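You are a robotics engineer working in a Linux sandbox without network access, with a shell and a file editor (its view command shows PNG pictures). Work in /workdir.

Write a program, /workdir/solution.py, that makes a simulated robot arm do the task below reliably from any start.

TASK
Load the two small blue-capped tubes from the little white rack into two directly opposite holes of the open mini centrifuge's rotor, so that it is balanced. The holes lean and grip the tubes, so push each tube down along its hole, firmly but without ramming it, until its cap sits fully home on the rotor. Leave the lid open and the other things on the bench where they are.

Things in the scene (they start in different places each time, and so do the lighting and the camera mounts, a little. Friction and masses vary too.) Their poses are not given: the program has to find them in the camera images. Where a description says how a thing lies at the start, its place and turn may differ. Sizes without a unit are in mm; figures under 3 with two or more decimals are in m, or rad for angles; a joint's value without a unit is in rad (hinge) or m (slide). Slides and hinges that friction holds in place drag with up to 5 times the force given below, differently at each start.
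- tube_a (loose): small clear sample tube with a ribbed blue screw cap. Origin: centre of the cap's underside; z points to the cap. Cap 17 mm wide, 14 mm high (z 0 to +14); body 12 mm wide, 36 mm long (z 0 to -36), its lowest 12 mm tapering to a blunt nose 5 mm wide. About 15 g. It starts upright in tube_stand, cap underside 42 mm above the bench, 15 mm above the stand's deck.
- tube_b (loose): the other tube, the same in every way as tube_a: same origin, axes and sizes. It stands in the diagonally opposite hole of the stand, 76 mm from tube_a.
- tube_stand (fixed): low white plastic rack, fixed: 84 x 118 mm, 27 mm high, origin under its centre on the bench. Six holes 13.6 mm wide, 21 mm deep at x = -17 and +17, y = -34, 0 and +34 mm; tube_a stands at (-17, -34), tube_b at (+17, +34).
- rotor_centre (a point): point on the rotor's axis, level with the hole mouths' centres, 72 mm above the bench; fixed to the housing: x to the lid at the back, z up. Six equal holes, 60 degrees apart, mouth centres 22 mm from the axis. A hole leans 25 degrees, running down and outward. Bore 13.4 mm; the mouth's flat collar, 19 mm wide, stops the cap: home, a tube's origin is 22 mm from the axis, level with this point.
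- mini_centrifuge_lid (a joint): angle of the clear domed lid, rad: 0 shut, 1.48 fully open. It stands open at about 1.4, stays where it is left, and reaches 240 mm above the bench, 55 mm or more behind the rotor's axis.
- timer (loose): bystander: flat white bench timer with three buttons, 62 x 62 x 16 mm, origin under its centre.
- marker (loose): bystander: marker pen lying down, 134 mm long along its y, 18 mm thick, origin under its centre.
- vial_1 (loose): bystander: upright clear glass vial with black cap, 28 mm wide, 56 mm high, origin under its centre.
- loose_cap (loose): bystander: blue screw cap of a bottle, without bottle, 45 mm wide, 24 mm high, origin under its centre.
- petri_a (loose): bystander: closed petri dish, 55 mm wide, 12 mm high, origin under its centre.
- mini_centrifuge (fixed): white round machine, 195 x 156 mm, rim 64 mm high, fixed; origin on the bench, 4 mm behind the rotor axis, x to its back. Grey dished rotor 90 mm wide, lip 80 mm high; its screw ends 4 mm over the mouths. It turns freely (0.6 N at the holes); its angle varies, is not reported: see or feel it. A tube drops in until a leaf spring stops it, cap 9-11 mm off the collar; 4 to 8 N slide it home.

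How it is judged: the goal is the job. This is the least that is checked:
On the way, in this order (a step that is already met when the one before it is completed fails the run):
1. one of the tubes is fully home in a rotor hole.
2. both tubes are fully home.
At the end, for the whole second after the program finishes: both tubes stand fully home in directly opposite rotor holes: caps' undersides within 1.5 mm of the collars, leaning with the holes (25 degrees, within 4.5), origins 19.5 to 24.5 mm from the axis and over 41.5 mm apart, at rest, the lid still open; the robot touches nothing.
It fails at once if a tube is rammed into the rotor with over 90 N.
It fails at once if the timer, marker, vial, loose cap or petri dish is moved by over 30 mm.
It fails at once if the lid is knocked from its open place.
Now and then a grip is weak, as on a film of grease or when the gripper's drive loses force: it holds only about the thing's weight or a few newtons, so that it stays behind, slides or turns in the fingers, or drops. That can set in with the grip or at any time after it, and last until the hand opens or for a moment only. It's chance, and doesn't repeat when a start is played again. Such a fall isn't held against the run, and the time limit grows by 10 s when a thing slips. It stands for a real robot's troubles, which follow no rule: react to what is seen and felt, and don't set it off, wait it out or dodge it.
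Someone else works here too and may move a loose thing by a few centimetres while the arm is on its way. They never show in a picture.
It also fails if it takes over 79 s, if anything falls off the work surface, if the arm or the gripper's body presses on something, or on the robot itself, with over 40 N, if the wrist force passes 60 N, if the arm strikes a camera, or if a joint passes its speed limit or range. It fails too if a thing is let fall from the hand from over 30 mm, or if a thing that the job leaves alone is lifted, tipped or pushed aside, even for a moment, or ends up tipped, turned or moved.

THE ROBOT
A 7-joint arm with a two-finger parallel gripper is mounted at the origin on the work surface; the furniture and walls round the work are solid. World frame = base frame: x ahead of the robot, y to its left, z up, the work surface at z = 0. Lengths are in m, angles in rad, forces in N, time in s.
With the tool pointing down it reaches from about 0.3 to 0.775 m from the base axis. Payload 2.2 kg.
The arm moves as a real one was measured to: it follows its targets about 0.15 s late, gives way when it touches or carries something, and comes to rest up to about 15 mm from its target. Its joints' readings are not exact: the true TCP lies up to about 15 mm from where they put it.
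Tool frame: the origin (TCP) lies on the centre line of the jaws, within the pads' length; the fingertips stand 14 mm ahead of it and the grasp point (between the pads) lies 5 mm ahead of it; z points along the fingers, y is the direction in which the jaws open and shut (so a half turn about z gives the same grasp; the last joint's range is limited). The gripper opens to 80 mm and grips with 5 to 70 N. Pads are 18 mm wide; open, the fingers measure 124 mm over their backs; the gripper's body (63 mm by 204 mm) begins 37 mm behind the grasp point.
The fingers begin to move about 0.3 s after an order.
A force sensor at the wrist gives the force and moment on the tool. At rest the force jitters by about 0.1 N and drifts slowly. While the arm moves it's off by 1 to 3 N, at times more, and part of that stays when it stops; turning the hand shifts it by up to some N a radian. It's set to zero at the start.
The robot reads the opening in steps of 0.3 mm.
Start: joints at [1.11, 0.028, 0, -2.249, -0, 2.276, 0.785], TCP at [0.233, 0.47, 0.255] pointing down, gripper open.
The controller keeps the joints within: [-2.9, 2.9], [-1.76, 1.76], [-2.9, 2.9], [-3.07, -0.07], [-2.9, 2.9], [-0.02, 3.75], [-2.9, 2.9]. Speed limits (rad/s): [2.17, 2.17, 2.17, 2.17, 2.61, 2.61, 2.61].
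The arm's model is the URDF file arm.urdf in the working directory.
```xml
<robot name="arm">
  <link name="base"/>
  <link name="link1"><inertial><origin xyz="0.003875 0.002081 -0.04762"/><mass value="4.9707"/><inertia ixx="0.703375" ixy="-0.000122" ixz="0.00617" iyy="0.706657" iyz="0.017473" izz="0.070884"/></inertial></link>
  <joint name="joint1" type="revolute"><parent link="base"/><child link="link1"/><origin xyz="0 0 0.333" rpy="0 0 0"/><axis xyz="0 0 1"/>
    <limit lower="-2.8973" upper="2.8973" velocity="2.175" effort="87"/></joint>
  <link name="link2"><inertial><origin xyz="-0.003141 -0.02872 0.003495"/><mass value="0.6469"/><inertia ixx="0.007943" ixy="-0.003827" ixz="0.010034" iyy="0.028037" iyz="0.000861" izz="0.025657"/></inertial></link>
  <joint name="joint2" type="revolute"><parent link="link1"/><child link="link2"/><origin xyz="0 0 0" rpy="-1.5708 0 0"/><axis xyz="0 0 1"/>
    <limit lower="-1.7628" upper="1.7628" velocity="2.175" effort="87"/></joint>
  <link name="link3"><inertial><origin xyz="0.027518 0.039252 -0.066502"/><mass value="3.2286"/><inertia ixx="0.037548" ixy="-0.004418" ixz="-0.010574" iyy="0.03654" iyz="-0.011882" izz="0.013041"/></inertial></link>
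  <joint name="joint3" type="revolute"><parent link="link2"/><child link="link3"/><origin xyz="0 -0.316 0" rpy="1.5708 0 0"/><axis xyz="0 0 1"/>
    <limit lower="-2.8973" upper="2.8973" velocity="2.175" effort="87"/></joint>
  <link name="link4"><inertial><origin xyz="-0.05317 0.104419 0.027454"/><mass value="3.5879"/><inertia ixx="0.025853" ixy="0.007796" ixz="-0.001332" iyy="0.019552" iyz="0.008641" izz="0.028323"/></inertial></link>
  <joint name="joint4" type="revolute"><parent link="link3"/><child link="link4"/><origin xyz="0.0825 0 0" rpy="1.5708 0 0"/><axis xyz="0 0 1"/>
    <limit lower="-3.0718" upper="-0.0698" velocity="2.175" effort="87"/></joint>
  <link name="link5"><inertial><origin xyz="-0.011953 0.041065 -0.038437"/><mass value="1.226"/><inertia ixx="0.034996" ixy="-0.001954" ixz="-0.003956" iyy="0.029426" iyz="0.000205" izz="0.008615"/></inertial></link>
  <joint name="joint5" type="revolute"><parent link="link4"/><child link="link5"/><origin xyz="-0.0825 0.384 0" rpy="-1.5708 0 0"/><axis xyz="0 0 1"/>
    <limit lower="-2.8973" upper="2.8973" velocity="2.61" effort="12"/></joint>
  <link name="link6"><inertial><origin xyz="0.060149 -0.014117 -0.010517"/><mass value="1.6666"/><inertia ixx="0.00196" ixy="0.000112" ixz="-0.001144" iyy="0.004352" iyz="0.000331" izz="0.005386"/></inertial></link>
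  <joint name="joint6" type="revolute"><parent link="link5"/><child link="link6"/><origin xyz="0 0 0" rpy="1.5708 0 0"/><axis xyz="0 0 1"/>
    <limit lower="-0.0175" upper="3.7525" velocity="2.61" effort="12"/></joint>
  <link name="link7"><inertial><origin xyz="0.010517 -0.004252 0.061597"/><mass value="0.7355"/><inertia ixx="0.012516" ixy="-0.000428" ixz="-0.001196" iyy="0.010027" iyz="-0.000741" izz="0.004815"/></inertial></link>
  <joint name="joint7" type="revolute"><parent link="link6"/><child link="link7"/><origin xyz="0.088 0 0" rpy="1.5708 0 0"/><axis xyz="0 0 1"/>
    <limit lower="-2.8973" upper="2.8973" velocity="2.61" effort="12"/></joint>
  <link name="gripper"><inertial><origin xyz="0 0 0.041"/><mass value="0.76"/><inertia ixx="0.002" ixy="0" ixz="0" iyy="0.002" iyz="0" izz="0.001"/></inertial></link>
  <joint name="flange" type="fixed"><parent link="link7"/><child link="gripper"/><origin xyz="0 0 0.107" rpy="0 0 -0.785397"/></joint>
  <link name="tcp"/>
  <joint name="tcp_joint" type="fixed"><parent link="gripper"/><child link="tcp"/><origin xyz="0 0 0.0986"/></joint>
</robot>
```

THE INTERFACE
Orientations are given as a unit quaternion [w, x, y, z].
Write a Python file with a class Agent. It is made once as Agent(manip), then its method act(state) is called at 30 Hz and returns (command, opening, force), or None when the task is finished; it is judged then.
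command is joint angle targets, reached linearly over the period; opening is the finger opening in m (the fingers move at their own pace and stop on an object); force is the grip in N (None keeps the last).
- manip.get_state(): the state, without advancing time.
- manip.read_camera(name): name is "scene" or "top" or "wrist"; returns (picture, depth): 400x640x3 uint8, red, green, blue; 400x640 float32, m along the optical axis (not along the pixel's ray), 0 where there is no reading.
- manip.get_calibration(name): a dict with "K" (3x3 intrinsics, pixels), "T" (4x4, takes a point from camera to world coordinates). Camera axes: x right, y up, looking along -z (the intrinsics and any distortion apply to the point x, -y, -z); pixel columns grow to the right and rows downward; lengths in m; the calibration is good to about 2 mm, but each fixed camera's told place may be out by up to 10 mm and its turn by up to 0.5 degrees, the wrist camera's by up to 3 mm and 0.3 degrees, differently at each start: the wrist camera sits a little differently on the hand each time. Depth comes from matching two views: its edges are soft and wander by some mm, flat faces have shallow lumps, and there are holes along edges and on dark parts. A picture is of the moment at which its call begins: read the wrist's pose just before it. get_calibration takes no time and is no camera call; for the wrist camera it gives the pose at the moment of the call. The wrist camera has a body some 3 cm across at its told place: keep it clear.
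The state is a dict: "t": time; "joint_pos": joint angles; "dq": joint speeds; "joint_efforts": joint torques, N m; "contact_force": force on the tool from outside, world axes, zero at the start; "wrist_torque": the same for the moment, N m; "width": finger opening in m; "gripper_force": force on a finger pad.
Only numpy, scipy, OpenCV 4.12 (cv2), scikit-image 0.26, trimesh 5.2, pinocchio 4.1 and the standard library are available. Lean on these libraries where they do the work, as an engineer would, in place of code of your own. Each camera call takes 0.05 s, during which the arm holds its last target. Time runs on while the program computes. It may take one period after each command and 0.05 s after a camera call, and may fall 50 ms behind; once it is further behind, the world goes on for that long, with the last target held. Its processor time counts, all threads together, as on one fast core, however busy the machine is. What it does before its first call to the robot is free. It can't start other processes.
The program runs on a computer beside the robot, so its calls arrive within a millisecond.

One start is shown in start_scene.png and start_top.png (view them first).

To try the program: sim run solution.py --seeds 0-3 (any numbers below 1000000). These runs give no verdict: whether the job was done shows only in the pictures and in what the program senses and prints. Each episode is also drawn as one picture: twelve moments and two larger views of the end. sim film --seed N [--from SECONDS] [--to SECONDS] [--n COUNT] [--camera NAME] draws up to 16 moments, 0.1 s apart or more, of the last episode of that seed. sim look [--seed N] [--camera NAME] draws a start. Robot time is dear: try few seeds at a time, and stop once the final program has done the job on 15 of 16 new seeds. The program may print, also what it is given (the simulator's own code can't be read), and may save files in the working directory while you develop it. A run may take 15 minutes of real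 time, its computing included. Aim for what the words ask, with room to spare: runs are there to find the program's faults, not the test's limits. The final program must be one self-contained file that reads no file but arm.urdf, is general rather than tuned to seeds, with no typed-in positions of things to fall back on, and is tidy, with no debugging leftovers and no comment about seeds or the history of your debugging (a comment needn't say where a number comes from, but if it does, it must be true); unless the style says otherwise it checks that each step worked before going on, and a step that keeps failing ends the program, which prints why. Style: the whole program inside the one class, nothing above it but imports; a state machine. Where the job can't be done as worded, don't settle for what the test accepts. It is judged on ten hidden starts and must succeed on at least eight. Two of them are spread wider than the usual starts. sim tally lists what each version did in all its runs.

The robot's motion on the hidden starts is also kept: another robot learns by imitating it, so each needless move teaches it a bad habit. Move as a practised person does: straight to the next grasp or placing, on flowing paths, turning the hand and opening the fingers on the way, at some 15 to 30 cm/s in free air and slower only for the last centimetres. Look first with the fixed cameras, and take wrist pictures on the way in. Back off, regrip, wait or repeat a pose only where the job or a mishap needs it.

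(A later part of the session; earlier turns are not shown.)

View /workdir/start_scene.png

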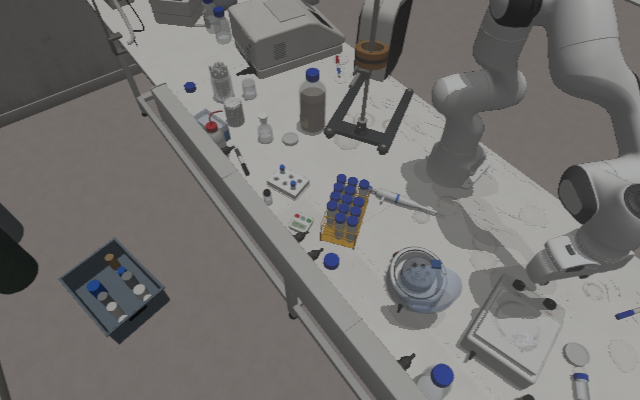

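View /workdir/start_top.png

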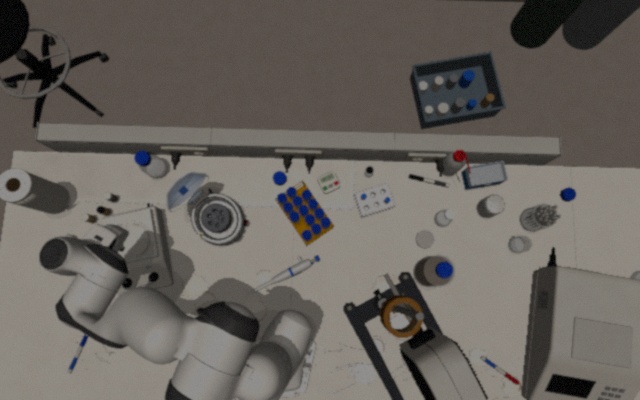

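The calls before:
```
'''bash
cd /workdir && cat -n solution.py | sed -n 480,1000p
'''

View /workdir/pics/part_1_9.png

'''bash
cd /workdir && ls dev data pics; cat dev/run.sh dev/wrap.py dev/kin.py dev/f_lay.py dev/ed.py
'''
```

```text
   480	        """Least distance from the gripper's body, the wrist and the camera to the points."""
   481	        p = (points - tool.translation) @ tool.rotation
   482	        body = np.linalg.norm(p - np.clip(p, [-0.0165, -0.087, -0.084], [0.0165, 0.087, -0.047]), axis=1) - 0.017
   483	        wrist = np.linalg.norm(p - np.clip(p, [0, 0, -0.26], [0, 0, -0.11]), axis=1) - 0.045
   484	        camera = np.linalg.norm(p - np.clip(p, [0, 0, -0.085], [0.083, 0, -0.078]), axis=1) - 0.022
   485	        return np.min([body, wrist, camera], initial=1.0)
   486	
   487	    def arm_room(self, q, points):
   488	        """Distance from the arm's links to each point."""
   489	        pin.forwardKinematics(self.model, self.data, q + self.joint_offset)
   490	        joints = [np.zeros(3)] + [self.data.oMi[n].translation for n in (2, 3, 4, 5, 7)]
   491	        room = np.full(len(points), np.inf)
   492	        for a, b in itertools.pairwise(joints):
   493	            along = np.clip((points - a) @ (b - a) / np.sum((b - a) ** 2), 0, 1)
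   494	            room = np.minimum(room, np.linalg.norm(points - a - along[:, None] * (b - a), axis=1) - 0.07)
   495	        return room
   496	
   497	    # ------------------------------------------------------------------ motion
   498	
   499	    def pose(self, q):
   500	        pin.framesForwardKinematics(self.model, self.data, q + self.joint_offset)
   501	        return self.data.oMf[self.tcp].copy()
   502	
   503	    def jacobian(self, q, frame):
   504	        return pin.computeFrameJacobian(self.model, self.data, q + self.joint_offset, frame, pin.LOCAL_WORLD_ALIGNED)
   505	
   506	    def solve(self, tool, q, margin=0.03):
   507	        """Inverse kinematics near q, within the joint ranges, position first: the posture and the error left."""
   508	        low, high = self.low + margin, self.high - margin
   509	        weights = np.array([1, 1, 1, 0.1, 0.1, 0.1])
   510	        q = np.clip(q, low, high)
   511	        free = np.ones(7)
   512	        for _ in range(25):
   513	            now = self.pose(q)
   514	            turn = pin.log3(tool.rotation @ now.rotation.T)
   515	            error = weights * np.concatenate([tool.translation - now.translation, turn])
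   516	            jacobian = weights[:, None] * self.jacobian(q, self.tcp) * free
   517	            step = jacobian.T @ np.linalg.solve(jacobian @ jacobian.T + 1e-5 * np.eye(6), error)
   518	            size = np.abs(step).max()
   519	            if size < 3e-5:
   520	                break
   521	            unbounded = q + step * min(1, 0.3 / size)
   522	            q = np.minimum(np.maximum(unbounded, low), high)
   523	            free *= q == unbounded
   524	        return q, np.linalg.norm(error)
   525	
   526	    def shift(self, q, point):
   527	        """Posture q with its TCP moved to the point by base, shoulder and elbow; the wrist only keeps its pitch."""
   528	        axes = self.jacobian(q, self.tcp)[3:]
   529	        joints = np.eye(7)[:, [0, 1, 3]]
   530	        joints[5] = -axes[:, 5] @ axes @ joints
   531	        for _ in range(5):
   532	            jacobian = self.jacobian(q, self.tcp)[:3] @ joints
   533	            error = point - self.pose(q).translation
   534	            q = q + joints @ np.linalg.solve(jacobian.T @ jacobian + 1e-3 * np.eye(3), jacobian.T @ error)
   535	        return q
   536	
   537	    def drive(self, q, force=(0.0, 0.0, 0.0), lead=0.0):
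   538	        """The command that makes the soft servo follow q, in spite of friction, and push with a force."""
   539	        state = self.manip.get_state()
   540	        due = state["t"] + self.PERIOD
   541	        dt = max(due - self.history[-1][0], self.PERIOD)
   542	        velocity = (q - self.target) / dt
   543	        acceleration = np.clip((velocity - self.velocity) / dt, -4, 4)
   544	        self.target, self.velocity = q, velocity
   545	        self.history = self.history[-7:] + [(due, q)]
   546	        times, targets = zip(*self.history)
   547	        expected = np.array([np.interp(state["t"] - self.DELAY, times, joint) for joint in np.transpose(targets)])
   548	        error = expected - state["joint_pos"]
   549	
   550	        flange = self.jacobian(q, self.flange)
   551	        stiffness = self.JOINT_STIFFNESS + flange.T @ self.FLANGE_STIFFNESS @ flange
   552	        damping = self.JOINT_DAMPING + flange.T @ self.FLANGE_DAMPING @ flange
   553	        inertia = pin.crba(self.model, self.data, q) + self.MOTOR_INERTIA
   554	        bound = 2 * self.FRICTION
   555	        self.integral = np.clip(self.integral + 2 * self.PERIOD * stiffness @ error, -bound, bound)
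   556	        torque = (inertia @ acceleration + damping @ velocity + self.FRICTION * np.tanh((velocity + 6 * error) / 0.02)
   557	                  + self.SAG + self.integral + self.jacobian(q, self.tcp)[:3].T @ force)
   558	        command = q + lead * velocity + 0.3 * error + np.linalg.solve(stiffness, torque)
   559	        return np.clip(command, self.model.lowerPositionLimit + 0.015, self.model.upperPositionLimit - 0.015)
   560	
   561	    def hold(self, seconds, until):
   562	        end = self.sensed["t"] + seconds
   563	        while self.sensed["t"] < end and not until():
   564	            yield self.drive(self.target)
   565	
   566	    def let_go(self):
   567	        self.opening, self.held = self.OPEN_PICK, None
   568	        yield from self.hold(1.5, lambda: self.sensed["width"] > self.OPEN_PICK - 0.004)
   569	
   570	    def brake(self):
   571	        velocity = self.velocity
   572	        for share in np.linspace(1, 0, 9)[1:]:
   573	            yield self.drive(self.target + share * velocity * self.PERIOD)
   574	
   575	    def rise(self, steps):
   576	        tool = self.pose(self.target)
   577	        goal = self.solve(pin.SE3(tool.rotation, tool.translation + steps[-1]), self.target)[0]
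   578	        return (yield from self.travel(goal, steps[:-1]))
   579	
   580	    def route(self, goal, leave, arrive):
   581	        """A timed spline to the goal: times, and columns of way gone, way left, share of the turn, x, y, z."""
   582	        a, b = self.pose(self.target).translation, self.pose(goal).translation
   583	        far = np.linalg.norm((b - a)[:2]) > 0.12
   584	        if leave and arrive and not far:
   585	            leave, arrive = leave[:1] if a[2] < b[2] + 0.02 else [], arrive[-1:]
   586	        first, last = [a] + [a + step for step in leave], [b + step for step in arrive] + [b]
   587	        shares = [0] * bool(leave) + [0.25, 0.75] + [1] * bool(arrive) if far else []
   588	        high = [np.r_[(first[-1] + share * (last[0] - first[-1]))[:2], self.TRAVEL_HEIGHT] for share in shares]
   589	        corners = np.array(first + high + last)
   590	        degree = min(3, len(corners) - 1)
   591	        knots = np.r_[[0] * degree, np.linspace(0, 1, len(corners) - degree + 1), [1] * degree]
   592	        points = BSpline(knots, corners, degree)(np.linspace(0, 1, 300))
   593	        gone = np.r_[0, np.cumsum(np.linalg.norm(np.diff(points, axis=0), axis=1) + 1e-7)]
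   594	        left = gone[-1] - gone
   595	
   596	        # The hand turns in the middle part, where it is highest.
   597	        unturned = min(0.07, gone[-1] / 3) if far or not leave else 0
   598	        begin, end = unturned * bool(leave), gone[-1] - unturned * bool(arrive)
   599	        turn = np.clip((gone - begin) / (end - begin), 0, 1)
   600	        turn = turn ** 2 * (3 - 2 * turn)
   601	
   602	        bend = np.linalg.norm(np.gradient(np.gradient(points, gone, axis=0), gone, axis=0), axis=1)
   603	        limit = np.min([np.full_like(gone, self.CRUISE), np.sqrt(1.5 * self.ACCELERATION / (bend + 1e-6)),
   604	                        self.TURN_RATE / (np.abs(goal - self.target).max() * np.gradient(turn, gone) + 1e-6)], axis=0)
   605	        if arrive:
   606	            limit = np.minimum(limit, self.CREEP + 3 * np.maximum(left - 0.01, 0))
   607	        limit[[0, -1]] = 0
   608	        speed = np.sqrt(np.min(limit ** 2 + 2 * self.ACCELERATION * np.abs(gone - gone[:, None]), axis=1))
   609	        times = np.r_[0, np.cumsum(2 * np.diff(gone) / (speed[1:] + speed[:-1]))]
   610	        clock = np.arange(0, times[-1] + 0.16, 0.005)
   611	        progress = uniform_filter1d(np.interp(clock - 0.075, times, gone), 31, mode="nearest")
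   612	        return clock, [np.interp(progress, gone, column) for column in (gone, left, turn, *points.T)]
   613	
   614	    def travel(self, goal, leave=(), arrive=(), wanted=None, watch=None):
   615	        """Move to a posture by way of offsets from the start (leave) and from the goal (arrive).
   616	
   617	        Wrist pictures are taken where wanted(gone, left) and given to watch(view, left), which may shift
   618	        self.goal or break the move off by naming a state. Returns that state, or None on arrival.
   619	        """
   620	        clock, columns = self.route(goal, leave, arrive)
   621	        start, offset, end = self.target, self.joint_offset, self.pose(goal).translation
   622	        self.goal = eased = aim = goal
   623	        elapsed, looked = 0.0, -0.2
   624	        while elapsed < clock[-1] or np.abs(self.goal - aim).max() > 0.002:
   625	            dt = min(self.manip.get_state()["t"] + self.PERIOD - self.history[-1][0], 0.1) if elapsed else self.PERIOD
   626	            elapsed += dt
   627	            gone, left, turn, *point = (np.interp(elapsed, clock, column) for column in columns)
   628	            share = 1 - np.exp(-12 * dt)
   629	            change = share * (self.goal - eased)
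   630	            eased = eased + change * min(1, 0.6 * dt / (np.abs(change).max() + 1e-9))
   631	            aim = aim + share * (eased - aim)
   632	
   633	            # The route stays in the calibration that it was planned in.
   634	            drift = offset - self.joint_offset
   635	            posture = start + turn * (aim - start) + drift
   636	            point = point + turn * (self.pose(aim + drift).translation - end)
   637	            q = self.shift(posture, point) - drift
   638	            picture = bool(wanted and looked + 0.22 < elapsed < clock[-1] - 0.2 and wanted(gone, left))
   639	            yield self.drive(q, lead=0.025 * picture)
   640	
   641	            diverted = None
   642	            if self.held and self.sensed["width"] < self.EMPTY_WIDTH:
   643	                diverted = self.retry("the tube slipped out of the fingers", "SEARCH")
   644	            elif picture:
   645	                looked = elapsed
   646	                diverted = watch(self.look(), left)
   647	            if diverted:
   648	                yield from self.brake()
   649	                return diverted
   650	        return None
   651	
   652	    def push_home(self, grip):
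   653	        """Advance along the hole, adding force from the spring on; False if stopped short of the spring.
   654	
   655	        A tube that sits askew in the fingers enters nose first along its own axis. With the nose caught
   656	        in the mouth the hand then moves over the hole's axis, which straightens the tube.
   657	        """
   658	        mouth, axis = self.hole()
   659	        start = self.pose(self.target)
   660	        pinch = grip[0] + self.PINCH_HEIGHT * grip[1]
   661	        askew = start.rotation @ grip[1] - axis
   662	        swing, spring = (0.006, 0.015), self.BODY_LENGTH - 0.009
   663	
   664	        def position(depth):
   665	            along = self.unit(axis + np.interp(depth, swing, [1, 0]) * askew)
   666	            pivot = max(depth, 0) / 3
   667	            length = self.BODY_LENGTH + self.PINCH_HEIGHT - depth + pivot
   668	            return mouth - pivot * axis + length * along - start.rotation @ pinch
   669	
   670	        depth = (mouth - start.act(grip[0])) @ (axis + askew) + self.BODY_LENGTH
   671	        miss = start.translation - position(depth)
   672	        readings, push = [], 0.0
   673	        while push < 2 * self.SEAT_FORCE:
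   674	            readings.append(self.sensed["contact_force"] @ axis)
   675	            force = min(readings[-3:]) - np.median(readings[:5])
   676	            gap = (self.pose(self.sensed["joint_pos"]).act(pinch) - mouth) @ axis - self.PINCH_HEIGHT
   677	            if gap > 0.016 and force > self.JAM_FORCE:
   678	                return False
   679	            if force > self.SEAT_FORCE or gap < -0.003:
   680	                break
   681	            speed = np.interp(depth, [spring - 0.005, spring], [self.CREEP, 0.018]) * min(1, len(readings) / 4)
   682	            if swing[0] < depth < swing[1]:
   683	                speed /= np.hypot(1, 7 * np.linalg.norm(askew))
   684	            depth = min(depth + speed * self.PERIOD, self.BODY_LENGTH + 0.001)
   685	            if depth > spring:
   686	                push += (30 if force > 4 and gap < 0.003 else 12) * self.PERIOD
   687	            miss *= 0.6
   688	            q = self.solve(pin.SE3(start.rotation, position(depth) + miss), self.target)[0]
   689	            yield self.drive(q, force=-push * axis)
   690	        return True
   691	
   692	    # ----------------------------------------------------------------- cameras
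   693	
   694	    @staticmethod
   695	    def pixel_rays(intrinsics):
   696	        rows, columns = np.mgrid[:400, :640]
   697	        rays = np.dstack([columns, rows, np.ones_like(rows)]) @ np.linalg.inv(intrinsics).T
   698	        return (rays * [1, -1, -1]).astype(np.float32)
   699	
   700	    @staticmethod
   701	    def cloud(rays, depth, camera):
   702	        depth = np.where(depth > 0, depth, np.float32(np.nan))
   703	        return cv2.transform(rays * depth[..., None], camera.homogeneous[:3])
   704	
   705	    @staticmethod
   706	    def project(points, camera, intrinsics):
   707	        """Pixels and depths of world points."""
   708	        seen = ((points - camera.translation) @ camera.rotation * [1, -1, -1]) @ intrinsics.T
   709	        return np.float32(seen[..., :2] / seen[..., 2:]), seen[..., 2]
   710	
   711	    @staticmethod
   712	    def edge_jump(view):
   713	        return cv2.morphologyEx(view.depth, cv2.MORPH_GRADIENT, np.ones((3, 3)))
   714	
   715	    @staticmethod
   716	    def bench_plane(points, about):
   717	        """The turn that would level the bench, and its height under a point; None if too little is seen."""
   718	        points = points.reshape(-1, 3) - [*about[:2], 0]
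   719	        points = points[(np.abs(points[:, 2]) < 0.035) & (np.hypot(*points[:, :2].T) < 1.0)]
   720	        if len(points) < 200:
   721	            return None
   722	        design = np.c_[points[:, :2], np.ones(len(points))]
   723	        plane = np.array([0, 0, np.median(points[:, 2])])
   724	        for _ in range(6):
   725	            off = np.abs(design @ plane - points[:, 2])
   726	            flat = off < 2.5 * np.median(off)
   727	            plane = np.linalg.lstsq(design[flat], points[flat, 2], rcond=None)[0]
< truncated lines 249-302 >
...781	        return self.make_view(picture, depth, camera, calibration["K"], rays)
   782	
   783	    def make_view(self, picture, depth, camera, intrinsics, rays):
   784	        """World points, and the blue patches of about a cap's size: their rays, points and rough centres."""
   785	        points = self.cloud(rays, depth, camera)
   786	        blue = cv2.inRange(cv2.cvtColor(picture, cv2.COLOR_RGB2HSV), (98, 105, 30), (122, 255, 255))
   787	        count, labels, stats, pixels = cv2.connectedComponentsWithStats(blue)
   788	        caps = []
   789	        for label in range(1, count):
   790	            column, row, width, height, area = stats[label]
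   791	            if area < 7:
   792	                continue
   793	            box = np.s_[row:row + height, column:column + width]
   794	            rim = np.ones((1 + 2 * int(np.sqrt(area) / 12),) * 2)
   795	            inner = (cv2.erode(np.uint8(labels[box] == label), rim, borderValue=0) > 0) & (depth[box] > 0)
   796	            if not inner.any():
   797	                continue
   798	            size = area * (np.median(depth[box][inner]) / intrinsics[0, 0]) ** 2 / (np.pi * self.CAP_RADIUS ** 2)
   799	            if 0.3 < size < 2.2:
   800	                ray = self.unit(camera.rotation @ (np.linalg.solve(intrinsics, [*pixels[label], 1]) * [1, -1, -1]))
   801	                distance = np.median((points[box][inner] - camera.translation) @ ray) + self.CAP_HEIGHT / 2
   802	                caps.append(SimpleNamespace(ray=ray, size=size, points=points[box][inner],
   803	                                            centre=camera.translation + distance * ray))
   804	        return SimpleNamespace(camera=camera, depth=depth, points=points, blue=blue, caps=caps)
   805	
   806	    def in_view(self, point, border):
   807	        pixel, depth = self.project(point, self.pose(self.sensed["joint_pos"]) * self.mount, self.intrinsics)
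   808	        return depth > 0 and np.all(np.abs(pixel - [320, 200]) < np.array([320, 200]) - border)
   809	
   810	    # ---------------------------------------------------------- finding things
   811	
   812	    def find_centrifuge(self, view):
   813	        """Match rings of rotor, housing and bench to the height map; the lid is the tall sheet beside them."""
   814	        cell, extent = 0.004, 0.8
   815	        points = view.points[np.abs(view.points[..., :2]).max(axis=2) < extent - cell]
   816	        heights = np.full((400, 400), -1, np.float32)
   817	        np.maximum.at(heights, tuple(((points[:, :2] + extent) / cell).astype(int).T), points[:, 2])
   818	        radius = np.hypot(*np.mgrid[-28:29, -28:29]) * cell
   819	        score = 0
   820	        for inner, outer, low, high in ((0, 0.04, 0.06, 0.09), (0.05, 0.075, 0.03, 0.072), (0.095, 0.11, -0.02, 0.02)):
   821	            ring = np.float32((radius >= inner) & (radius < outer))
   822	            score = score + cv2.filter2D(np.float32((heights > low) & (heights < high)), -1, ring / ring.sum())
   823	        best = np.argwhere(score > score.max() - 0.15)
   824	        self.rotor = np.r_[(np.median(best, axis=0) + 0.5) * cell - extent, self.MOUTH_HEIGHT]
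   825	        around = points[np.abs(points[:, 2] - 0.215) < 0.035, :2] - self.rotor[:2]
   826	        lid = around[np.hypot(*around.T) < 0.125]
   827	        if score.max() < 1.7 or len(lid) < 30:
   828	            return False
   829	        normal = np.linalg.eigh(np.cov(lid.T))[1][:, 0]
   830	        back = self.unit(lid.mean(axis=0))
   831	        back = back + normal * np.sign(normal @ back)
   832	        self.lid_angle = np.arctan2(back[1], back[0])
   833	        return True
   834	
   835	    def racked_origin(self, view, cap):
   836	        """Where the tube with this cap is, if it stands in the rack."""
   837	        eye = view.camera.translation
   838	        centre = eye + cap.ray * (self.RACKED_HEIGHT + self.CAP_HEIGHT / 2 - eye[2]) / cap.ray[2]
   839	        return centre - self.CAP_HEIGHT / 2 * self.UP
   840	
   841	    def find_pair(self, view):
   842	        """Two caps about the right way apart with the rack's deck between them, nearest the rotor first."""
   843	        origins = [self.racked_origin(view, cap) for cap in view.caps if 0.005 < cap.centre[2] < 0.075]
   844	        points = view.points[::2, ::2].reshape(-1, 3)
   845	        pairs = [(np.inf, [])]
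   846	        for a, b in itertools.combinations(origins, 2):
   847	            misfit = abs(np.linalg.norm(a - b) - self.TUBE_SPACING)
   848	            if misfit < 0.012:
   849	                deck = points[np.linalg.norm(points[:, :2] - (a + b)[:2] / 2, axis=1) < 0.035, 2]
   850	                if len(deck) and abs(np.median(deck) - self.DECK_HEIGHT) < 0.014:
   851	                    pairs.append((misfit, [a, b]))
   852	        return sorted(min(pairs, key=lambda pair: pair[0])[1], key=lambda origin: np.linalg.norm(origin - self.rotor))
   853	
   854	    def note_bystanders(self, view):
   855	        """Remember what stands on the bench, and which blue things are not the tubes."""
   856	        def thinned(chosen):
   857	            points = view.points[chosen & (np.abs(view.points).max(axis=2) < 0.8)]
   858	            points = np.unique(np.round(points / 0.012), axis=0) * 0.012
   859	            return points[np.linalg.norm(points[:, None] - self.racked, axis=2).min(axis=1) > 0.035]
   860	
   861	        self.other_blues = thinned(view.blue > 0)
   862	        points = thinned(view.points[..., 2] > 0.04)
   863	        hand = self.pose(self.target).act(-0.1 * self.UP)
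   864	        self.obstacles = points[(self.arm_room(self.target, points) > 0.08)
   865	                                & (np.linalg.norm(points - hand, axis=1) > 0.15)]
   866	        around = self.obstacles - self.rotor
   867	        beside = around @ self.heading(self.lid_angle) < 0.05
   868	        self.neighbours = around[beside & (np.abs(np.hypot(*around[:, :2].T) - 0.135) < 0.04) & (around[:, 2] > 0)]
   869	
   870	    def find_racked(self, view, near, besides):
   871	        """Origins of the tubes that stand in the rack in plain view, besides known ones, nearest first."""
   872	        origins = [self.racked_origin(view, cap) for cap in view.caps
   873	                   if cap.size > 0.9 and abs(cap.centre[2] - self.RACKED_HEIGHT - self.CAP_HEIGHT / 2) < 0.004]
   874	        origins = [origin for origin in origins if np.linalg.norm(origin - near) < 0.11
   875	                   and all(np.linalg.norm(origin - other) > 0.025 for other in besides)]
   876	        return sorted(origins, key=lambda origin: np.linalg.norm(origin - near))
   877	
   878	    def fit_dish(self, view):
   879	        """The rotor's centre from the cone of its dish, or None."""
   880	        slope = np.tan(self.LEAN)
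   881	        stride = 2 if view.camera.translation[2] < 0.28 else 1
   882	        points = view.points[::stride, ::stride].reshape(-1, 3)
   883	        points = points[np.abs(points[:, 2] - self.MOUTH_HEIGHT) < 0.012]
   884	        points = points[np.hypot(*(points[:, :2] - self.rotor[:2]).T) < 0.07]
   885	        lip = points[points[:, 2] > self.MOUTH_HEIGHT + 0.001][::4, :2]
   886	        if len(lip) < 50:
   887	            return None
   888	        centre = self.rotor.copy()
   889	        if not self.rotor_views:
   890	            centre[:2] = least_squares(lambda xy: np.hypot(*(lip - xy).T) - 0.038, centre[:2],
   891	                                       loss="soft_l1", f_scale=0.004, max_nfev=10).x
   892	        for band in (0.004, 0.002, 0.001, 0.001):
   893	            p = points - centre
   894	            radius = np.hypot(*p[:, :2].T)
   895	            above = p[:, 2] - slope * (radius - self.MOUTH_RADIUS) + self.COLLAR_RISE
   896	            dish = (np.abs(radius - 0.036) < 0.004) & (np.abs(above) < band)
   897	            if dish.sum() < 150:
   898	                return None
   899	            design = np.c_[-slope * p[dish, :2] / radius[dish, None], np.ones(dish.sum())]
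   900	            centre += np.linalg.lstsq(design, above[dish], rcond=None)[0]
   901	        sectors = np.histogram(np.arctan2(p[dish, 1], p[dish, 0]), 12, (-np.pi, np.pi))[0]
   902	        return centre if np.sum(sectors > 5) >= 8 and abs(centre[2] - self.MOUTH_HEIGHT) < 0.002 else None
   903	
   904	    def fit_holes(self, view, centre):
   905	        """The angle of one hole, from the sixfold ripple of the depth round the ring of mouths, or None."""
   906	        angles = np.radians(np.arange(0, 360, 3))
   907	        out = np.linspace(-0.004, 0.004, 5)[:, None, None]
   908	        ring = centre + (self.MOUTH_RADIUS + out) * self.heading(angles) + (np.tan(self.LEAN) * out - 0.0015) * self.UP
   909	        pixels, depths = self.project(ring, view.camera, self.intrinsics)
   910	        sunk = cv2.remap(view.depth, pixels, None, cv2.INTER_NEAREST) - depths
   911	        visible = sunk > -0.002
   912	        if visible.mean() < 0.3:
   913	            return None
   914	        phase = 6 * np.broadcast_to(angles, sunk.shape)[visible]
   915	        ripple = np.linalg.lstsq(np.c_[np.cos(phase), np.sin(phase), np.ones(len(phase))],
   916	                                 np.minimum(sunk[visible], 0.006), rcond=None)[0]
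   917	        return np.arctan2(ripple[1], ripple[0]) / 6 if np.hypot(*ripple[:2]) > 0.001 else None
   918	
   919	    def find_rotor(self, view):
   920	        """Update the rotor's centre and the first hole's angle; at first sight, choose that hole."""
   921	        centre = self.fit_dish(view)
   922	        angle = None if centre is None else self.fit_holes(view, centre)
   923	        if angle is None:
   924	            return
   925	        self.rotor_views += 1
   926	        weight = 1 / min(self.rotor_views, 2)
   927	        self.rotor = self.rotor + weight * (centre - self.rotor)
   928	        angles = angle + np.arange(6) * np.pi / 3
   929	        if self.hole_angle is None:
   930	            self.hole_angle, self.postures = self.plan_loading(angles[np.cos(angles - self.lid_angle) > 0.68])
   931	        if self.loaded == 1:
   932	            filled = [angle for angle in angles
   933	                      if any(np.linalg.norm(cap.centre - self.hole(angle)[0]) < 0.011 for cap in view.caps)]
   934	            if self.held and len(filled) == 1 and np.cos(filled[0] - self.hole_angle) < 0.9:
   935	                self.hole_angle = filled[0]
   936	        turned = (angle - self.hole_angle + np.pi / 6) % (np.pi / 3) - np.pi / 6
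   937	        self.hole_angle += turned if abs(turned) > 0.05 else weight * turned
   938	
   939	    def tube_distance(self, points, origin, axis):
   940	        """Signed distances of points from a tube's cap and from its body."""
   941	        def beyond(across, along):
   942	            return np.hypot(np.maximum(across, 0), np.maximum(along, 0)) + np.minimum(np.maximum(across, along), 0)
   943	
   944	        p = points - origin
   945	        z = np.sum(p * axis, axis=-1)
   946	        radius = np.sqrt(np.maximum(np.sum(p * p, axis=-1) - z * z, 0)) + 0.0002
   947	        taper = np.interp(z, [-self.BODY_LENGTH, 0.012 - self.BODY_LENGTH], [0.0025, 0.006])
   948	        return (beyond(radius - self.CAP_RADIUS, np.abs(z - self.CAP_HEIGHT / 2) - self.CAP_HEIGHT / 2),
   949	                beyond(radius - taper, np.abs(z + self.BODY_LENGTH / 2) - self.BODY_LENGTH / 2))
   950	
   951	    def fit_tube(self, view, cap, axis, body=None):
   952	        """The place that fits a cap's outline and points. The axis is free only if body points are given."""
   953	        points = cap.points[::1 + len(cap.points) // 200]
   954	        if body is not None:
   955	            points = np.vstack([points, body[::1 + len(body) // 200]])
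   956	
   957	        def place(x):
   958	            direction = axis if body is None else self.unit(axis + 30 * x[3:])
   959	            return cap.centre + x[:3] - self.CAP_HEIGHT / 2 * direction, direction
   960	
   961	        def misfit(x):
   962	            off_ray = np.cross(cap.ray, cap.centre + x[:3] - view.camera.translation)
   963	            surface = 0.0007 * np.arctan(np.minimum(*self.tube_distance(points, *place(x))) / 0.0007)
   964	            return np.concatenate([surface, 10 * off_ray, 0.1 * x])
   965	
   966	        return place(least_squares(misfit, np.zeros(3 if body is None else 6), x_scale=0.001, max_nfev=10).x)
   967	
   968	    def trace_tube(self, view, cap, axes):
   969	        """The place of the tube with this cap, whose body runs along about one of the axes, or None."""
   970	        axes = axes[:, None]
   971	        origins = cap.centre - self.CAP_HEIGHT / 2 * axes
   972	        spines = origins - np.linspace(0.004, 0.033, 12)[:, None] * axes
   973	        seen = cv2.remap(view.points, self.project(spines, view.camera, self.intrinsics)[0], None, cv2.INTER_NEAREST)
   974	        from_cap, from_body = self.tube_distance(seen, origins, axes)
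   975	        on_body = np.exp(-(from_body / 0.002) ** 2) * (from_cap > 0.002)
   976	        seen_through = np.sum((seen - spines) * self.unit(cap.centre - view.camera.translation), axis=2) > 0.003
   977	        match = np.nansum(on_body - seen_through, axis=1)
   978	        if match.max() < 2:
   979	            return None
   980	        origin, axis = origins[match.argmax(), 0], axes[match.argmax(), 0]
   981	        points = view.points[::2, ::2][self.edge_jump(view)[::2, ::2] < 0.012]
   982	        points = points[np.abs(points - origin).max(axis=1) < 0.04]
   983	        from_cap, from_body = self.tube_distance(points, origin, axis)
   984	        sideways = self.unit(np.cross(axis, origin - view.camera.translation))
   985	        facing = (points - origin) @ np.cross(axis, sideways) > 0
   986	        body = (from_body < 0.002) & (from_cap > 0.003) & (np.abs((points - origin) @ sideways) < 0.005) & facing
   987	        return self.fit_tube(view, cap, axis, points[body])
   988	
   989	    def find_held(self, view):
   990	        """Whether the tube is still in the fingers; follows it if it has slid or turned."""
   991	        tool = view.camera * self.mount.inverse()
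   992	        points = view.points[cv2.erode(view.blue, np.ones((7, 7))) > 0]
   993	        between = np.abs((points - tool.translation) @ tool.rotation - self.GRASP_POINT) < [0.024, 0.008, 0.022]
   994	        points = points[between.all(axis=1)]
   995	        if len(points) < 40:
   996	            return self.sensed["gripper_force"] > 2
   997	        face = points.mean(axis=0)
   998	        centre = face + self.CAP_HEIGHT / 2 * self.unit(face - view.camera.translation)
   999	        cap = SimpleNamespace(ray=np.zeros(3), points=points, centre=centre)  # no ray: blue things pass behind it
  1000	        axes = np.array([self.slanted_grip(slant)[1] for slant in np.radians(np.arange(-30, 90, 2))])
```

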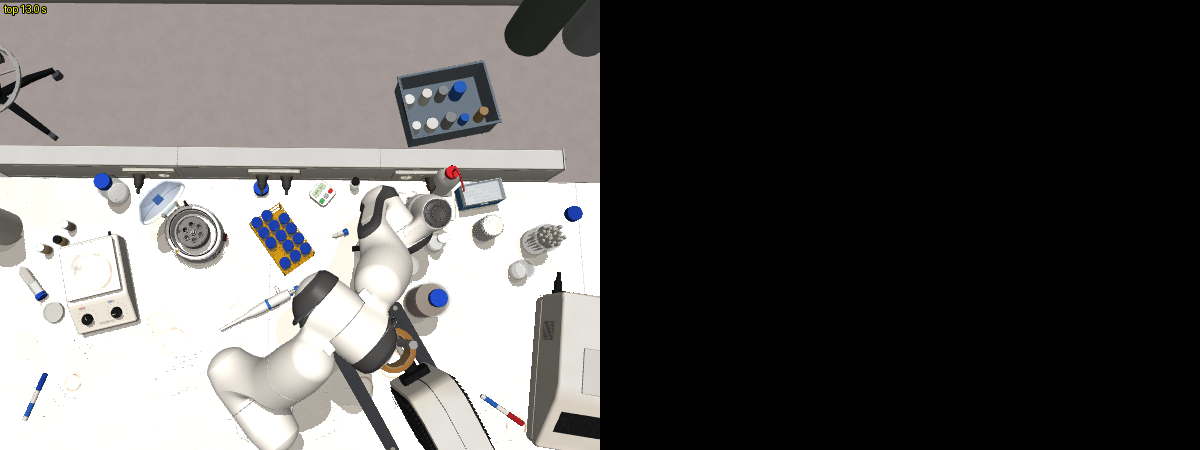

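```text
data:
obs.pkl
p1_1845751.pkl
p1_1897459.pkl
run_1620445.pkl
run_1620445.txt
run_1632612.pkl
run_1632612.txt
run_1633949.pkl
run_1633949.txt
run_1692725.pkl
run_1692725.txt
run_1743535.pkl
run_1743535.txt
run_1761762.pkl
run_1761762.txt
run_1845751.pkl
run_1845751.txt
run_1848894.pkl
run_1848894.txt
run_1875854.pkl
run_1875854.txt
run_1891384.pkl
run_1891384.txt
run_1897459.pkl
run_1897459.txt
start_1632612.pkl
start_1692725.pkl
start_1743535.pkl
start_1845751.pkl
start_1848894.pkl
start_1875854.pkl
start_1891384.pkl
start_1897459.pkl
v1_1845751.pkl
v1_1897459.pkl

dev:
base.py
c.py
ctl.py
ed.py
f_askew.py
f_lay.py
fc.py
he.py
hy.py
hy2.py
id.py
id2.py
id3.py
kf.py
kin.py
ob.py
off.py
off2.py
off3.py
p1.py
probe0.py
ps.py
r.py
reach.py
run.sh
show.py
t.py
tq.py
tr.py
v1.py
view0.py
view1.py
view2.py
view3.py
wrap.py

pics:
d.png
f.png
film_10_0.png
film_10_1.png
film_12_0.png
film_12_1.png
film_16_2.png
film_16_3.png
film_16_4.png
film_16_5.png
film_20_2.png
film_20_4.png
film_20_5.png
film_20_6.png
film_22_7.png
film_22_8.png
film_24_10.png
film_24_9.png
h.png
lid.png
part_0_4.png
part_1_9.png
r0.png
r1.png
s.png
s1.png
sc.png
tops.png
w0.png
w1.png
cd /workdir; cat solution.py dev/wrap.py $2 > dev/r.py; sim run dev/r.py --seeds $1

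import pickle as _pk, time as _tm, traceback as _tb
np.set_printoptions(precision=4,suppress=True,linewidth=170)
_A=Agent
class _M:
    def __init__(s,m,a): s.m=m;s.a=a
    def get_state(s): return s.m.get_state()
    def get_calibration(s,n): return s.m.get_calibration(n)
    def read_camera(s,n):
        st=s.m.get_state();c=s.m.get_calibration(n);r=s.m.read_camera(n)
        s.a._pics.append(dict(cam=n,name=s.a._name,st=st,c=c,i=r[0],z=r[1],**{k:(np.array(v) if isinstance(v,np.ndarray) else v) for k,v in s.a.__dict__.items() if k in('joint_offset','rotor','hole_angle','held','loaded','tube','lid_angle')}));return r
class Agent(_A):
    def __init__(s,m):
        s._pics=[];s._log=[];s._name='SURVEY';s._txt=[]
        super().__init__(_M(m,s))
        for k,f in list(s.states.items()): s.states[k]=(lambda k=k,f=f:(s._enter(k),f())[1])
    def _enter(s,k):
        s._name=k;s._say(k,'w %.1f gf %.0f'%(s.sensed['width']*1e3,s.sensed['gripper_force']),s.sensed['joint_pos'].round(2));print('%s@%.1f'%(k,s.sensed['t']),end=' ')
    def _say(s,*a): s._txt.append('%.2f '%s.sensed['t']+' '.join(str(x) for x in a))
    def act(s,st):
        t0=_tm.process_time()
        try: r=super().act(st)
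        except Exception: _tb.print_exc();print(_tb.format_exc());r=None
        if r is None or (np.linalg.norm(st['contact_force'])>45 or abs(st['dq']).max()>2.1 or 77.9<st['t']<78.0) :
            key=str(int(abs(s.manip.get_calibration('top')['T'][0,3])*1e7));print('key',key,'t',st['t'])
            _pk.dump(dict(log=s._log,pics=s._pics,mount=s.mount.homogeneous),open('/workdir/data/run_%s.pkl'%key,'wb'));open('/workdir/data/run_%s.txt'%key,'w').write('\n'.join(s._txt)+'\n')
        if r is not None: s._log.append(dict(name=s._name,st=st,due=s.history[-1][0],q=s.target.copy(),cmd=r[0],off=s.joint_offset.copy(),cpu=_tm.process_time()-t0,held=getattr(s,'held',None),hole=s.hole() if s.lid_angle is not None else None))
        return r
def _spy(n,extra):
    f=getattr(_A,n)
    def g(s,*a,**k):
        t0=_tm.process_time();r=f(s,*a,**k);s._say('  ',n,'%.0fms'%((_tm.process_time()-t0)*1e3),r,*extra(s));return r
    setattr(Agent,n,g)
for _n,_e in dict(find_rotor=lambda s:(s.rotor_views,s.rotor,s.hole_angle and round(np.degrees(s.hole_angle),1)),find_racked=lambda s:(),plan_loading=lambda s:(np.degrees(s.lid_angle),),plan_at_rack=lambda s:(),plan_on_bench=lambda s:(),find_held=lambda s:(s.held,),find_lying=lambda s:()).items(): _spy(_n,_e)
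def _sg(s,v,h):
    r=_A.seat_gap(s,v,h);print('[gap %s]'%(r if r is None else round(r*1e3,1)),end=' ');s._say('  gap',r);return r
Agent.seat_gap=_sg

def _tt(s,v,c,ax):
    p=_A.trace_tube(s,v,c,ax)
    if p and s.held:
        T=v.camera*s.mount.inverse();s._say('     trace',((T.actInv(p[0])-s.held[0])*1e3).round(1),np.degrees(np.cross(s.held[1],p[1]@T.rotation)).round(1))
    return p
Agent.trace_tube=_tt
def _ph(s,g):
    print('[askew %.0f gf %.0f]'%(np.degrees(np.linalg.norm(s.pose(s.target).rotation@g[1]-s.hole()[1])),s.sensed['gripper_force']),end=' ');return _A.push_home(s,g)
Agent.push_home=_ph
# ideal-servo run of the state machine on random layouts: smoothness, limits, clearances
import sys;sys.path.insert(0,'.')
from c import *
from off import M
from solution import Agent
import pinocchio as pin,io,contextlib
from multiprocessing import Pool
d=pickle.load(open('data/start_1897459.pkl','rb'));A0=Agent(M(d));A0.act(d['state']);A0.act(d['state'])
O=A0.obstacles;O=O[(np.hypot(*(O-A0.rotor-.02*A0.heading(A0.lid_angle))[:,:2].T)>.135)&(np.hypot(*(O-np.mean(A0.racked,0))[:,:2].T)>.09)]
def rim(a):
    t=np.linspace(0,6.283,60)[:,None];return a.rotor+(.072-.017*np.cos(t))*a.heading(a.lid_angle)+.075*np.sin(t)*a.heading(a.lid_angle+np.pi/2)+(.088+.08*np.cos(t))*a.UP
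class K(Agent):
    def get_state(s): return s.st
    def look(s): s.st=dict(s.st,t=s.st['t']+.05)
    def find_racked(s,v,n,b): return [n]
    def find_held(s,v): return True
    def seat_gap(s,v,h): return 0.
    def find_rotor(s,v):
        s.rotor_views+=1
        if s.hole_angle is None:
            an=s.psi+np.arange(6)*np.pi/3;s.hole_angle,s.postures=s.plan_loading(an[np.cos(an-s.lid_angle)>.68])
    def survey(s):
        n=O-s.rotor;s.neighbours=n[(n@s.heading(s.lid_angle)<.05)&(abs(np.hypot(*n[:,:2].T)-.135)<.04)&(n[:,2]>0)]
        s.postures=s.plan_loading([s.lid_angle])[1];yield s.drive(s.target);return 'REACH'
def one(seed):
    r=np.random.default_rng(seed);a=K(None);a.manip=a;a.mount=A0.mount;a.intrinsics=A0.intrinsics;a.obstacles=O
    w=1.4 if seed%2 else 1;U=lambda c,h:c+w*h*r.uniform(-1,1)
    a.rotor=np.array([U(.415,.03),U(.215,.055),.072]);a.lid_angle=np.radians(U(40,14));a.psi=r.uniform(0,1.047)
    while 1:
        c=np.array([U(.43,.09),U(-.31,.055),.042]);h=a.heading(np.radians(U(70,40)))*.038
        if min(np.hypot(*(O[O[:,2]>.04]-p)[:,:2].T).min() for p in(c+h,c-h))>.065:break
    a.racked=sorted([c+h,c-h],key=lambda p:np.linalg.norm(p-a.rotor))
    a.st=dict(d['state']);T=[];Q=[];H=[]
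    with contextlib.redirect_stdout(io.StringIO()):
      while a.act(a.st) is not None:
        w_=a.st['width']+np.clip(max(a.opening,.0144)-a.st['width'],-.003,.003)
        a.st=dict(a.st,t=a.st['t']+1/30,joint_pos=a.target,width=w_,gripper_force=50);T.append(a.st['t']);Q.append(a.target);H.append(a.held)
    T=np.array(T);Q=np.array(Q);V=np.diff(Q,axis=0)/np.diff(T)[:,None];Ac=np.diff(V,axis=0)/np.diff(T)[1:,None]
    lid=min(a.hand_room(a.pose(q),rim(a)) for q in Q);hr=[a.hand_room(a.pose(q),O) for q in Q[::3]];ar=min(a.arm_room(q,O[(O[:,2]>.18)&(O[:,1]<0)]).min() for q in Q[30::6])
    tip=min(np.linalg.norm(O-a.pose(q).act(h[0]-.036*h[1] if h else a.FINGERTIP),axis=1).min() for q,h in zip(Q[::2],H[::2]))
    sk=[np.degrees(np.arcsin(a.pose(q).rotation[:,1]@a.heading(a.hole_angle))) for q in a.postures]
    return np.r_[seed,a.rotor[:2],np.degrees([a.lid_angle,(a.hole_angle-a.lid_angle+np.pi)%(2*np.pi)-np.pi]),c[:2],T[-1],abs(V).max(),abs(Ac).max(),abs(Q[:,6]).max(),abs(Q[:,2]).max(),lid*1e3,min(hr)*1e3,T[3*np.argmin(hr)],ar*1e3,tip*1e3,sk,a.postures[0][6],max(np.degrees(np.linalg.norm(a.pose(a.postures[k]).rotation@a.slanted_grip(a.GRIP_SLANTS[k])[1]-a.hole(a.hole_angle+k*np.pi)[1])) for k in(0,1)),T[np.argmin([a.hand_room(a.pose(q),rim(a)) for q in Q])]]
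if __name__=='__main__':
    R=np.array(Pool(4).map(one,range(int(sys.argv[1]))));np.set_printoptions(precision=2,linewidth=260,threshold=99999)
    print('seed rx ry lid psi tx ty T vmax amax q7 q3 lid hand t arm tip skew skew q7');print(R.min(0));print(R.max(0))
    print(R[(R[:,8]>1.7)|(R[:,9]>12)|(R[:,12]<7)|(R[:,13]<15)|(R[:,15]<10)|(R[:,16]<15)|(abs(R[:,17])>22)|(abs(R[:,18])>18)])
_B=Agent
class Agent(_B):
    _n=0;_which=(1,)
    def carry(s):
        s._n+=1
        if s._n not in s._which: return (yield from super().carry())
        r=np.random.default_rng();v=s.look_from('top');P=s._top;P=P[P[:,2]>.011]
        while 1:
            p=np.r_[r.uniform(.3,.5),r.uniform(-.22,.1),.036]
            if np.sum(np.hypot(*(P-p)[:,:2].T)<.045)<4:
                ax=np.cos(.3)*s.UP+np.sin(.3)*s.heading(r.uniform(0,6.3));q=s.align(s.plan_at_rack(s.held,p),s.held,(p,ax))
                if s.hand_room(s.pose(q),s.obstacles)>.02:break
        yield from s.travel(q,s.way_up(),s.way_up()[::-1]);yield from s.let_go();yield from s.hold(.4,lambda:False);yield from s.travel(s.shift(s.target,np.r_[p[:2],.215]),s.way_up())
        print('(laid down at',p,')');return 'SEARCH'
    def note_bystanders(s,v): s._top=v.points[v.depth>0];super().note_bystanders(v)
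def edit(*pairs,f='solution.py'):
    s=open(f).read()
    for a,b in zip(pairs[::2],pairs[1::2]):
        assert s.count(a)==1,(s.count(a),a)
        s=s.replace(a,b)
    open(f,'w').write(s)
def method(name,new,f='solution.py'):
    import re
    s=open(f).read();i=s.index('    def %s('%name)
    m=re.search(r'\n\n    (def |@|# ---)',s[i:]);j=i+m.start()+2 if m else len(s)
    open(f,'w').write(s[:i]+(new.strip('\n')+('\n\n' if m else '\n') if new else '')+s[j:])
```

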